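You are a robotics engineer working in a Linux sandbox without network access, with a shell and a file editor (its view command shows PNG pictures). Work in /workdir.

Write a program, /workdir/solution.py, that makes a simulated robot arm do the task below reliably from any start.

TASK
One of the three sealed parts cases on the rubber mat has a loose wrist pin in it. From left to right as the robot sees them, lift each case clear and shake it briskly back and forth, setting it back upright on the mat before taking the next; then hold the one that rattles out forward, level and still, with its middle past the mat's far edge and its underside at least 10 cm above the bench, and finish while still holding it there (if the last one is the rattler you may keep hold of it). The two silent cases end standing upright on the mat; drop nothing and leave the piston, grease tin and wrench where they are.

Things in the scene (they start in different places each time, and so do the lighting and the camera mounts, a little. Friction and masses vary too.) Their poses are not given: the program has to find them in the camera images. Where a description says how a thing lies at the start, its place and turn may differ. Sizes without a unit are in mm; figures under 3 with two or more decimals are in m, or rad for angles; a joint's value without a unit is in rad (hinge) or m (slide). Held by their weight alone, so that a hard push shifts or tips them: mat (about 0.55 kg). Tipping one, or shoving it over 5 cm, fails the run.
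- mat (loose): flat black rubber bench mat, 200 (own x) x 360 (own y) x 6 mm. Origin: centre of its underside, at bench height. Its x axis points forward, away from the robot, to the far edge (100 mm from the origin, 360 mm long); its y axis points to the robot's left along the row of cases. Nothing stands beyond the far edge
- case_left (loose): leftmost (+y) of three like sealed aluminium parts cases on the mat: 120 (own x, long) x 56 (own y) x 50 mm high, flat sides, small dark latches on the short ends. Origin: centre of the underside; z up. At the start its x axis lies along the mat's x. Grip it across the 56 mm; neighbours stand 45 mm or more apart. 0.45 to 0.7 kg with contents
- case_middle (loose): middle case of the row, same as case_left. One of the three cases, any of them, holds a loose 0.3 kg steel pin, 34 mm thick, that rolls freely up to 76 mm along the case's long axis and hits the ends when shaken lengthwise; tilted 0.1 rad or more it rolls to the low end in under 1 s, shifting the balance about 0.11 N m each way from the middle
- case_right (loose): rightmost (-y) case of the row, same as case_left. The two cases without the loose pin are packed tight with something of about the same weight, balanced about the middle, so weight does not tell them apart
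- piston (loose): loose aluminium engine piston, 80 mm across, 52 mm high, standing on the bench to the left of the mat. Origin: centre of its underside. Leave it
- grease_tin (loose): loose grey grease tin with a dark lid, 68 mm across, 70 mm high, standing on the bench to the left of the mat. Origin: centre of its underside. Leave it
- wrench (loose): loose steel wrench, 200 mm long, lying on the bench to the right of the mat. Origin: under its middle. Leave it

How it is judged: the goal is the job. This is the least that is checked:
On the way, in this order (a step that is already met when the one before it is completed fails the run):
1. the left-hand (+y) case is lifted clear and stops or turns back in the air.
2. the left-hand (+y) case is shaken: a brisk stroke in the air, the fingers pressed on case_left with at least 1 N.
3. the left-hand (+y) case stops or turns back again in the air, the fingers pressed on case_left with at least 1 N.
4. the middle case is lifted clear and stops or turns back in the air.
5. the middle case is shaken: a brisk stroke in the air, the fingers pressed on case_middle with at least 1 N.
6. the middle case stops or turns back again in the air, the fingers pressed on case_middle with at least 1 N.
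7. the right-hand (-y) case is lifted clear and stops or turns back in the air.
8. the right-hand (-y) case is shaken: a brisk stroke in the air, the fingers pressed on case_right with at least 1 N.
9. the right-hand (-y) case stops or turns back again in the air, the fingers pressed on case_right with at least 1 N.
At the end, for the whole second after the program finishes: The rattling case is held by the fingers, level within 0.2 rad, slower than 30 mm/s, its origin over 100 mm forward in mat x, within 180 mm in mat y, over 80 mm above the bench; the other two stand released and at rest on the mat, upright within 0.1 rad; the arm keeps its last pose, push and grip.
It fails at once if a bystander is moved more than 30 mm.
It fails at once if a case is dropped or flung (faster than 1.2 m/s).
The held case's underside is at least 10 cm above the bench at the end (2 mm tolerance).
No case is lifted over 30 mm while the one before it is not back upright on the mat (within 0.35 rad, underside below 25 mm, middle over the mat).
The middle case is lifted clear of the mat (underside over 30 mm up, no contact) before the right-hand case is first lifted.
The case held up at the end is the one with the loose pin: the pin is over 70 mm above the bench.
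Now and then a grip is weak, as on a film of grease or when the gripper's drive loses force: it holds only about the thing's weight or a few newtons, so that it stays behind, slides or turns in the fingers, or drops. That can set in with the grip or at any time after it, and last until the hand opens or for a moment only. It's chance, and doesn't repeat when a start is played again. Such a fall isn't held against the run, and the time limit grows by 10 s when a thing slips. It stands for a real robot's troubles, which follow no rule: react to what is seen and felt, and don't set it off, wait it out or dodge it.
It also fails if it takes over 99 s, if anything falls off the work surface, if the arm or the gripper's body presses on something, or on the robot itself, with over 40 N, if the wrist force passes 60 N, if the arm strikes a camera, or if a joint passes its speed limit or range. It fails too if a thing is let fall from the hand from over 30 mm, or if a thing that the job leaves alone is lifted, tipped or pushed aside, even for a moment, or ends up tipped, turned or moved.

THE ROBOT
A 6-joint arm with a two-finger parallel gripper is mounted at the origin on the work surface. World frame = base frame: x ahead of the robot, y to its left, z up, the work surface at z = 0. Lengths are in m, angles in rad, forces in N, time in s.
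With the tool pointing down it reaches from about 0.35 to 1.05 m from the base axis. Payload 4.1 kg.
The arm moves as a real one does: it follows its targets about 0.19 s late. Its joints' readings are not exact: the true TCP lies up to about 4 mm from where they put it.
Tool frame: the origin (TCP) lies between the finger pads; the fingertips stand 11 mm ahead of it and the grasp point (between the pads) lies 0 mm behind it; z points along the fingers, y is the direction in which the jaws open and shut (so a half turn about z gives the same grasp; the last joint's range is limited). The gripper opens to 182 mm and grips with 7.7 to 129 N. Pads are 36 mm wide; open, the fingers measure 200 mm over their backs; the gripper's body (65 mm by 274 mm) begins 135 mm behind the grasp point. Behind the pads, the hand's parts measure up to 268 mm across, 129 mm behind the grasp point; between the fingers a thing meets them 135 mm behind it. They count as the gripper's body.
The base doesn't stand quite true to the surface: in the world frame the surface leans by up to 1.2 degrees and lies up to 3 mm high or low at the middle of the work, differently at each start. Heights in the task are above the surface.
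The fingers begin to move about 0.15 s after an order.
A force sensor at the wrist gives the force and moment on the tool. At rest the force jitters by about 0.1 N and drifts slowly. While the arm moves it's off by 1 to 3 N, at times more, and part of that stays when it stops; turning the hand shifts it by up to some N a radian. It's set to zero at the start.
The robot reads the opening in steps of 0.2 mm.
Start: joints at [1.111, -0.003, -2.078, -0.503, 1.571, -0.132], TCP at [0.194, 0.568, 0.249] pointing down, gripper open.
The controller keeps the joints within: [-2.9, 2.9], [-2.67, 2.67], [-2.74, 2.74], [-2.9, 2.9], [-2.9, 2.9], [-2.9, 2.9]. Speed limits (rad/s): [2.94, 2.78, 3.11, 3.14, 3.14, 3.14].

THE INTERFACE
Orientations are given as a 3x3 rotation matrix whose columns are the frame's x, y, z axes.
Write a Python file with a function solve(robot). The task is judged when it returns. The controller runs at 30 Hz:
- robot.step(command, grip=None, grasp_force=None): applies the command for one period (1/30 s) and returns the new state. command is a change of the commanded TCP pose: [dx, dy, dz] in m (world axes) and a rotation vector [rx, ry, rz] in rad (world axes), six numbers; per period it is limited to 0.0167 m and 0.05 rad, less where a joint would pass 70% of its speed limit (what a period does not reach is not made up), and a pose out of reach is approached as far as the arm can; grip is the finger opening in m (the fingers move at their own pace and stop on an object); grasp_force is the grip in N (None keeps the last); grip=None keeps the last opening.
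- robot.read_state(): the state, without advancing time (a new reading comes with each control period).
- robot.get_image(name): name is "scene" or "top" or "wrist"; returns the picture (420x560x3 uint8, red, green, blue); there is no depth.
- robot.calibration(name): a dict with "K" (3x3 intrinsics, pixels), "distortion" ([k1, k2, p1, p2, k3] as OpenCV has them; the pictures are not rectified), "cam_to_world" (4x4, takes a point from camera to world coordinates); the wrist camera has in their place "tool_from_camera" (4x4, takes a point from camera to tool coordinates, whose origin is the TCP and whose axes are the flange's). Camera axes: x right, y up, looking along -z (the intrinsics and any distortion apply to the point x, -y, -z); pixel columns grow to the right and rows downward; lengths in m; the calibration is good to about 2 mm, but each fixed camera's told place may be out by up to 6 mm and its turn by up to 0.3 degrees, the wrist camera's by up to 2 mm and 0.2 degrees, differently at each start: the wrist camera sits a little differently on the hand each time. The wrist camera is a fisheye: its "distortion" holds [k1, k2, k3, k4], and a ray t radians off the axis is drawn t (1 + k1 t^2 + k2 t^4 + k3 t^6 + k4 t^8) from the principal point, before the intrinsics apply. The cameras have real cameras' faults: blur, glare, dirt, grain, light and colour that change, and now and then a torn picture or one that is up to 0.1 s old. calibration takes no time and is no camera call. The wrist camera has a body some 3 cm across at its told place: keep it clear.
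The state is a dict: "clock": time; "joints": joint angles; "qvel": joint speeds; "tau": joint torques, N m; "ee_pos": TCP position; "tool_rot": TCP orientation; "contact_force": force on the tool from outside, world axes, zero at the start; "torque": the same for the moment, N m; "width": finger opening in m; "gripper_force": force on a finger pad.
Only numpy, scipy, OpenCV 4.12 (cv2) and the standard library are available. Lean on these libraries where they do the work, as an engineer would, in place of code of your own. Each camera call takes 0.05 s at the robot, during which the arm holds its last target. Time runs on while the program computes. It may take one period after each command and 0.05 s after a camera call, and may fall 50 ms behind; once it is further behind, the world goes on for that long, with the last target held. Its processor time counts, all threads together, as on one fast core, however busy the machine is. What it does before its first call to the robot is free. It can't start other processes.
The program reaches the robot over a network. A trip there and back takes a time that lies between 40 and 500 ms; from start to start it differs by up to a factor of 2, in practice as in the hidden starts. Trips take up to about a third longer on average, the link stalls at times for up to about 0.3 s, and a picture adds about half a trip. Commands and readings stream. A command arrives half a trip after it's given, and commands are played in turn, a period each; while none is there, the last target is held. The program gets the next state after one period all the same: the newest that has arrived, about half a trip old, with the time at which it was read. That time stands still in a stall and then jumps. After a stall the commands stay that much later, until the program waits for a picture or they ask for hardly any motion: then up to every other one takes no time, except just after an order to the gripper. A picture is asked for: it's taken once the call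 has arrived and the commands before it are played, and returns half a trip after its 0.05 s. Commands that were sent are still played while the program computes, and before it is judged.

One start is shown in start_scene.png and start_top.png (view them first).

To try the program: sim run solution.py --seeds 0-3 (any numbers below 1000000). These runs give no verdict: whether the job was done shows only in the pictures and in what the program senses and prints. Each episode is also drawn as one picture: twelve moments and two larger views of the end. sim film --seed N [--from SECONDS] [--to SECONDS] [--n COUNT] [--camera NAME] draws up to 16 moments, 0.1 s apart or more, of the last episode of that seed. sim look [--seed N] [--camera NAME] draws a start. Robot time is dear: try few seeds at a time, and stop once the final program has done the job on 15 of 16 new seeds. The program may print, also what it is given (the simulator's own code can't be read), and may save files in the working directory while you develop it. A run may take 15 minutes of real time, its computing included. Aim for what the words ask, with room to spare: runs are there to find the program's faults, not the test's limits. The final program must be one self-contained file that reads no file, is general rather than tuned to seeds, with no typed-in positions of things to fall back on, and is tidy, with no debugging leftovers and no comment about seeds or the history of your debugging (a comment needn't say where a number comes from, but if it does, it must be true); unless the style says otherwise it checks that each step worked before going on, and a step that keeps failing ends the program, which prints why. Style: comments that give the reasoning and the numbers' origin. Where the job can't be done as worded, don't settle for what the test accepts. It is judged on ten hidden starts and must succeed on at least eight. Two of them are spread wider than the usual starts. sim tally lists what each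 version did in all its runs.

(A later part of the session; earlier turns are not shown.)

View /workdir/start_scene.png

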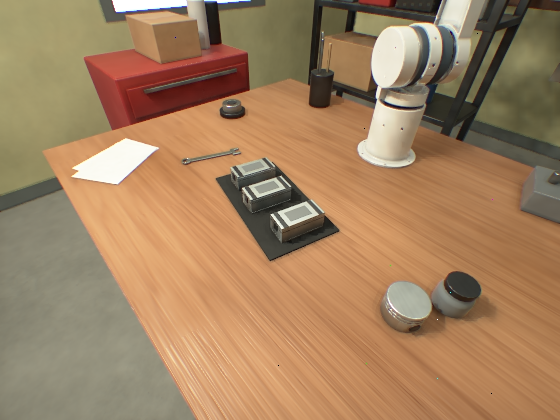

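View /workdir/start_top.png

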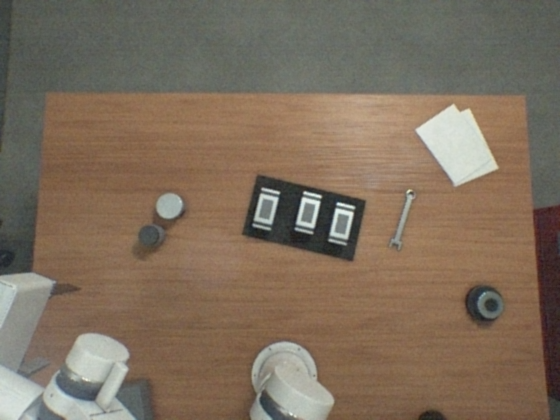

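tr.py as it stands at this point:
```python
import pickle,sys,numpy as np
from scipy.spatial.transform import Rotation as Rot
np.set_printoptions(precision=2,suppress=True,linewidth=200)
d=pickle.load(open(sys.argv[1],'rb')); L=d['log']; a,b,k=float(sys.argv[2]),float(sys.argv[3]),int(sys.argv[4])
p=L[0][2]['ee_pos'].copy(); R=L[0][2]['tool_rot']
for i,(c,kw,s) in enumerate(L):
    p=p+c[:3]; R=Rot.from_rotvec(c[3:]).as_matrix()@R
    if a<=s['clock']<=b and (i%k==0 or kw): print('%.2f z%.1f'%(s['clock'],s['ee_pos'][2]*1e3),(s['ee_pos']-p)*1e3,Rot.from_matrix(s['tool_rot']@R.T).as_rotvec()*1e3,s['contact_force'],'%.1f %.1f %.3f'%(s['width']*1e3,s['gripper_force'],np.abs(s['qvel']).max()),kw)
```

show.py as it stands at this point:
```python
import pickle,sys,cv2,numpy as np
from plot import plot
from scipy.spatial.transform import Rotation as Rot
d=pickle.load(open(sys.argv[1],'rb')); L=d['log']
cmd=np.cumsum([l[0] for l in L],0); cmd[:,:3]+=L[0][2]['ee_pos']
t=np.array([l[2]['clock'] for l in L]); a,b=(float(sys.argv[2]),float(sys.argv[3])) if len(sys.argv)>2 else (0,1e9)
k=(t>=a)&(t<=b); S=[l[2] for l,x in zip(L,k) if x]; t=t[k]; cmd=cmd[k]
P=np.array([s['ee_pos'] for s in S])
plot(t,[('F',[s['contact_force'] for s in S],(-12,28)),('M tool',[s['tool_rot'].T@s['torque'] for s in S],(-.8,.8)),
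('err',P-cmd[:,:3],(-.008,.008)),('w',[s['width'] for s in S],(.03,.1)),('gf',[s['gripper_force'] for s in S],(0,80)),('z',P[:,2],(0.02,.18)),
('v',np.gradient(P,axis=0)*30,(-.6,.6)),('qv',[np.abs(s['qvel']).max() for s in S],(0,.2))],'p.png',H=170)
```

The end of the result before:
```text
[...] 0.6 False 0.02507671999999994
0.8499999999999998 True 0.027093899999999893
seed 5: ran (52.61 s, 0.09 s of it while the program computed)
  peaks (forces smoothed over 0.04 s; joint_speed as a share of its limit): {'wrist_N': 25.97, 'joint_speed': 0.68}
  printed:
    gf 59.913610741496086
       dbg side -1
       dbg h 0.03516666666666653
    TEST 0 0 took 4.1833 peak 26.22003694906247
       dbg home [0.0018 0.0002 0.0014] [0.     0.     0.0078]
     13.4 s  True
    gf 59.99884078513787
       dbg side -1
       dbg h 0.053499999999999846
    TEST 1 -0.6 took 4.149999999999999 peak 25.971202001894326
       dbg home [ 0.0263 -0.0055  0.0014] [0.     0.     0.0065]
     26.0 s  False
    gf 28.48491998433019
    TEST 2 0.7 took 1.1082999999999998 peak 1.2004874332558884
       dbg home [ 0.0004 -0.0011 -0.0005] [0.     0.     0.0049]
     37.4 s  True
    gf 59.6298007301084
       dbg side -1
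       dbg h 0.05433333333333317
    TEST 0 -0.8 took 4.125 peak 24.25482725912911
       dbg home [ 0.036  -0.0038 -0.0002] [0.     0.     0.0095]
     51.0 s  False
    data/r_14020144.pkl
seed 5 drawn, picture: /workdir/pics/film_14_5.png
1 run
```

```bash
cd /workdir; python3 tr.py data/r_14020144.pkl 28.5 35.5 8 | cut -c1-150
cat > inj.py <<'E'

_todo={}
def _hook(name,nth,delay,length=8):
    f=getattr(Job,name); n=[0]
    def g(self,*a,**k):
        n[0]+=1
        if n[0]==nth: _todo[len(self.arm.robot.log)+delay]=0.062; _todo[len(self.arm.robot.log)+delay+length]=0.054; print('INJECT',name,self.arm.state['clock'])
        return f(self,*a,**k)
    setattr(Job,name,g)
def _inject(s,c,k):
    if len(s.log) in _todo and 'grip' not in k: k=dict(k,grip=_todo[len(s.log)])
    return k
E
(cat solution.py wrap.py inj.py; echo "_hook('shake',1,24); _hook('loosen',2,0,5)") > dev.py; sim run dev.py --seeds 6 | grep -v 'dbg \[\|dbg tilt'
(cat solution.py wrap.py inj.py; echo "_hook('shake',2,30); _hook('hold_out',1,40)") > dev.py; sim run dev.py --seeds 7 | grep -v 'dbg \[\|dbg tilt'
```

```text
28.54 z120.5 [-1.59 -2.94 25.89] [ 23.94 218.45 -11.88] [-0.    0.1   0.32] 92.0 0.0 2.143 {}
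28.81 z99.8 [-1.22 -2.36  8.63] [ 8.79 91.64 -8.11] [-0.87 -0.23 -0.05] 92.0 0.0 1.167 {}
29.07 z93.3 [-3.61 -0.12 16.04] [ 2.74 36.83 -5.01] [-0.12 -0.41 -0.13] 92.0 0.0 0.183 {}
29.34 z84.3 [-0.65  0.09 43.  ] [ 0.11 21.75 -1.59] [-0.15 -0.42  1.08] 92.0 0.0 0.390 {}
29.61 z49.3 [-1.14  0.33 18.12] [ 2.66 25.96 -1.63] [-0.3  -0.41 -0.32] 92.0 0.0 0.379 {}
29.88 z34.9 [-0.73  0.54  3.68] [ 3.56 25.08 -0.8 ] [-0.28 -0.17 -0.1 ] 92.0 0.0 0.031 {}
30.14 z34.9 [-0.03  0.19  3.66] [ 2.45 22.72 -0.69] [-0.13 -0.34  0.08] 92.0 0.0 0.007 {}
30.41 z34.0 [-0.21  0.28  2.82] [ 2.98 23.63 -0.72] [-0.22 -0.21  0.03] 92.0 0.0 0.004 {}
30.68 z33.8 [-0.24  0.3   2.64] [ 3.09 23.83 -0.71] [ 0.06 -0.28  0.06] 92.0 0.0 0.002 {}
30.94 z33.8 [-0.25  0.3   2.61] [ 3.12 23.86 -0.72] [0.09 0.13 0.13] 92.0 0.0 0.003 {}
31.21 z33.8 [-0.26  0.32  2.76] [ 3.3  25.24 -0.76] [-0.14 -0.02  0.23] 92.0 0.0 0.002 {}
31.48 z34.2 [-0.06  1.06  5.29] [ 5.83 41.41 -0.06] [ 0.27 -0.12  0.09] 92.0 0.0 0.074 {}
31.74 z31.3 [-0.46  0.34  2.71] [ 4.39 30.38 -0.79] [-0.04 -0.43 -0.07] 92.0 0.0 0.102 {}
32.00 z30.9 [-0.37  0.3   2.35] [ 4.03 24.6  -1.27] [-0.12 -0.17 -0.03] 92.0 0.0 0.012 {'grip': 0.054, 'grasp_force': 60}
32.27 z31.3 [-0.21  0.26  2.73] [ 3.58 23.61 -1.18] [-0.13 -0.2   0.15] 89.2 0.0 0.002 {}
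32.54 z31.4 [-0.16  0.2   2.82] [ 3.38 23.34 -1.25] [-0.64 -1.28 -0.64] 55.8 60.0 0.002 {}
32.81 z31.4 [-0.11  0.3   2.86] [ 3.67 23.17 -1.1 ] [-0.28 -0.48  0.19] 56.0 28.5 0.004 {}
33.07 z31.5 [ -0.11   0.3  -32.14] [ 3.66 23.16 -1.11] [-0.28 -0.56  0.18] 56.0 28.5 0.003 {}
33.34 z58.4 [  2.39  -1.21 -40.24] [ 2.5  21.3  -1.14] [ 0.71 -0.69 -3.48] 55.8 28.5 0.706 {}
33.61 z101.5 [ 3.97 -2.12  2.77] [ -9.2  -29.28  -1.04] [ 0.26 -0.27  1.5 ] 54.0 0.0 0.178 {}
33.88 z96.5 [-0.64 -2.15 -2.71] [ -10.82 -156.17   -7.  ] [-0.99 -1.2  -0.21] 54.0 0.0 0.837 {}
34.14 z95.2 [-4.74 -2.64 -4.78] [ -21.53 -253.04  -15.59] [ 0.5  -0.24 -0.65] 54.0 0.0 1.233 {}
34.40 z91.3 [-7.02 -1.97 -9.21] [ -23.93 -270.2   -13.42] [-0.68 -0.15 -1.07] 54.0 0.0 1.877 {}
34.67 z97.4 [-3.27 -3.14 -3.19] [  -3.2  -101.7   -12.75] [ 1.11 -0.33 -0.28] 54.0 0.0 1.294 {}
34.94 z98.6 [-3.79 -2.65 -2.03] [ 11.39   4.67 -11.69] [ 1.09 -0.69 -0.18] 54.0 0.0 0.304 {}
35.20 z100.5 [-2.7  -0.91 -0.07] [ 7.15 21.71 -5.84] [ 0.54 -0.23 -0.35] 54.0 0.0 0.032 {}
35.48 z102.6 [-0.66  0.53 -7.95] [ 3.68 20.97 -1.38] [ 0.74 -0.39 -0.22] 54.0 0.0 0.011 {}
seed 6: ran (93.87 s, 0.08 s of it while the program computed)
  peaks (forces smoothed over 0.04 s; joint_speed as a share of its limit): {'wrist_N': 22.3, 'joint_speed': 0.51}
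  printed:
    INJECT shake 7.5417
      8.8 s  left case: the grip fell to 5 N
     14.2 s  left case: the grip fell to 25 N
       dbg side -1
       dbg h 0.024333333333333207
     33.5 s  left case shaken; its balance shifts +0.122 N m
    INJECT loosen 33.5167
     34.0 s  left case: the grip fell to 0 N
       dbg home [0.0073 0.0104 0.0017] [ 0.      0.     -0.1662]
       dbg home [ 0.0006 -0.0005 -0.0009] [0.     0.     0.0027]
     62.5 s  middle case shaken; its balance shifts +0.015 N m
       dbg home [-0.0011  0.0006 -0.0001] [ 0.      0.     -0.0026]
     79.8 s  right case shaken; its balance shifts +0.015 N m
       dbg home [ 0.0019 -0.0009 -0.0008] [0.     0.     0.0008]
     92.5 s  holding out the left case
    data/r_14105918.pkl
seed 6 drawn, picture: /workdir/pics/film_15_6.png
1 run
seed 7: ran (92.36 s, 0.16 s of it while the program computed)
  peaks (forces smoothed over 0.04 s; joint_speed as a share of its limit): {'wrist_N': 22.6, 'joint_speed': 0.49}
  printed:
     16.6 s  left case shaken; its balance shifts +0.003 N m
       dbg home [ 0.0019  0.0005 -0.0005] [0.     0.     0.0042]
    INJECT shake 25.9917
     27.5 s  middle case: the grip fell to 0 N
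     32.7 s  middle case: it is not seen between the fingers
     48.5 s  middle case shaken; its balance shifts +0.006 N m
       dbg home [-0.005   0.0079 -0.0008] [0.     0.     0.0008]
     60.9 s  right case: it moved 7 mm and 0.06 rad in the fingers
       dbg side -1
       dbg h 0.024333333333333207
     80.0 s  right case shaken; its balance shifts +0.118 N m
    INJECT hold_out 79.975
     81.8 s  right case: the grip fell to 0 N
     90.9 s  holding out the right case
    data/r_14176678.pkl
seed 7 drawn, picture: /workdir/pics/film_16_7.png
1 run
```

```bash
cd /workdir; python3 tr.py data/r_14105918.pkl 13 16.5 5 | cut -c1-150; python3 show.py data/r_14176678.pkl 24 66
cat > ims.py <<'E'
import pickle,sys,cv2,numpy as np
d=pickle.load(open(sys.argv[1],'rb')); out=[]
for n,im,s in d['img']:
    if n=='wrist' and any(float(a)<=s['clock']<=float(b) for a,b in zip(sys.argv[2::2],sys.argv[3::2])):
        g=cv2.resize((im[140:270,200:400,::-1]*1.5).clip(0,255).astype('u1'),None,fx=2,fy=2,interpolation=cv2.INTER_CUBIC); cv2.putText(g,'%.1f'%s['clock'],(5,20),0,.6,(0,255,255),2); out.append(g)
out+=[out[0]*0]*(-len(out)%4); cv2.imwrite('m.png',np.vstack([np.hstack(out[i:i+4]) for i in range(0,len(out),4)]))
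E
python3 ims.py data/r_14176678.pkl 24 41 53 62 81 91
```

View /workdir/m.png

View /workdir/p.png

```text
13.12 z39.0 [ 2.78 -0.75  3.2 ] [-0.88 -4.82 -1.25] [ 0.4  -0.93 -0.07] 92.0 0.0 0.046 {}
13.29 z38.3 [ 1.83 -0.28  2.56] [-0.91 -4.92 -0.69] [ 0.44 -0.93  0.06] 92.0 0.0 0.015 {}
13.36 z37.9 [1.45 0.27 2.16] [-0.77 -4.22  0.21] [ 0.3  -0.7   0.05] 92.0 0.0 0.012 {'grip': 0.054, 'grasp_force': 60.0}
13.45 z37.4 [0.99 0.62 1.62] [-0.58 -3.19  0.72] [ 0.46 -0.74 -0.06] 92.0 0.0 0.009 {}
13.62 z36.8 [0.5  0.72 1.04] [-0.38 -2.05  0.74] [ 0.36 -0.71  0.16] 89.2 0.0 0.005 {}
13.78 z36.6 [0.33 0.75 0.84] [-0.3  -1.65  0.74] [ 0.29 -0.86  0.13] 57.7 0.0 0.004 {}
14.17 z36.6 [ 0.33  0.72 -0.07] [-0.38 -1.66  0.72] [-0.32 -2.25  1.42] 55.8 60.0 0.003 {}
14.54 z37.3 [ 2.31  0.71 -5.65] [-0.22 -1.08  6.  ] [ 0.82 -1.29 -1.9 ] 56.0 21.1 0.055 {}
14.59 z37.8 [ 20.24   0.1  -34.34] [-0.21 -0.68 48.77] [ 0.58 -1.74 -1.67] 56.0 21.1 0.041 {}
14.88 z45.4 [ 28.63   0.33 -45.74] [-0.26 -1.15 72.74] [ 0.12 -0.53 -5.4 ] 55.8 60.0 0.119 {}
15.05 z50.5 [ 23.65   1.24 -40.76] [ 0.78  3.7  61.46] [ 1.13 -1.17 -8.32] 55.8 60.0 0.360 {}
15.21 z72.6 [ 10.22   3.7  -18.65] [ 0.68  3.41 34.11] [-0.08 -0.47 -5.71] 55.8 60.0 0.643 {}
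15.38 z91.2 [ 4.13  4.27 -0.05] [-1.48 -7.8  15.76] [ 0.06  0.24 -4.  ] 55.8 60.0 0.160 {}
15.54 z91.2 [ 0.67  2.23 -0.1 ] [-0.23 -1.14  5.49] [-0.08 -0.68 -5.99] 55.8 60.0 0.030 {}
15.71 z90.5 [-0.26  0.96 -0.74] [0.24 1.27 1.41] [ 0.19 -0.54 -5.69] 55.8 60.0 0.010 {}
15.78 z90.7 [-0.28  0.72 -0.61] [0.22 1.17 0.75] [ 0.31 -0.46 -5.69] 55.8 60.0 0.012 {'grasp_force': 12.0}
15.88 z91.3 [-0.01  0.49  2.56] [-0.04 -0.13  0.24] [ 0.55 -0.8  -5.87] 56.0 12.0 0.014 {}
16.04 z91.7 [0.14 0.42 7.08] [-0.16 -0.83  0.05] [ 0.34 -0.68 -5.69] 56.0 12.0 0.003 {}
16.22 z89.8 [-0.31  0.51  9.38] [-0.29 -1.48 -0.01] [ 0.32 -0.76 -4.9 ] 56.0 12.0 0.118 {}
16.38 z84.9 [-0.22  0.49  8.63] [-0.17 -0.83 -0.03] [ 0.11 -0.58 -5.71] 56.0 12.0 0.104 {}
```

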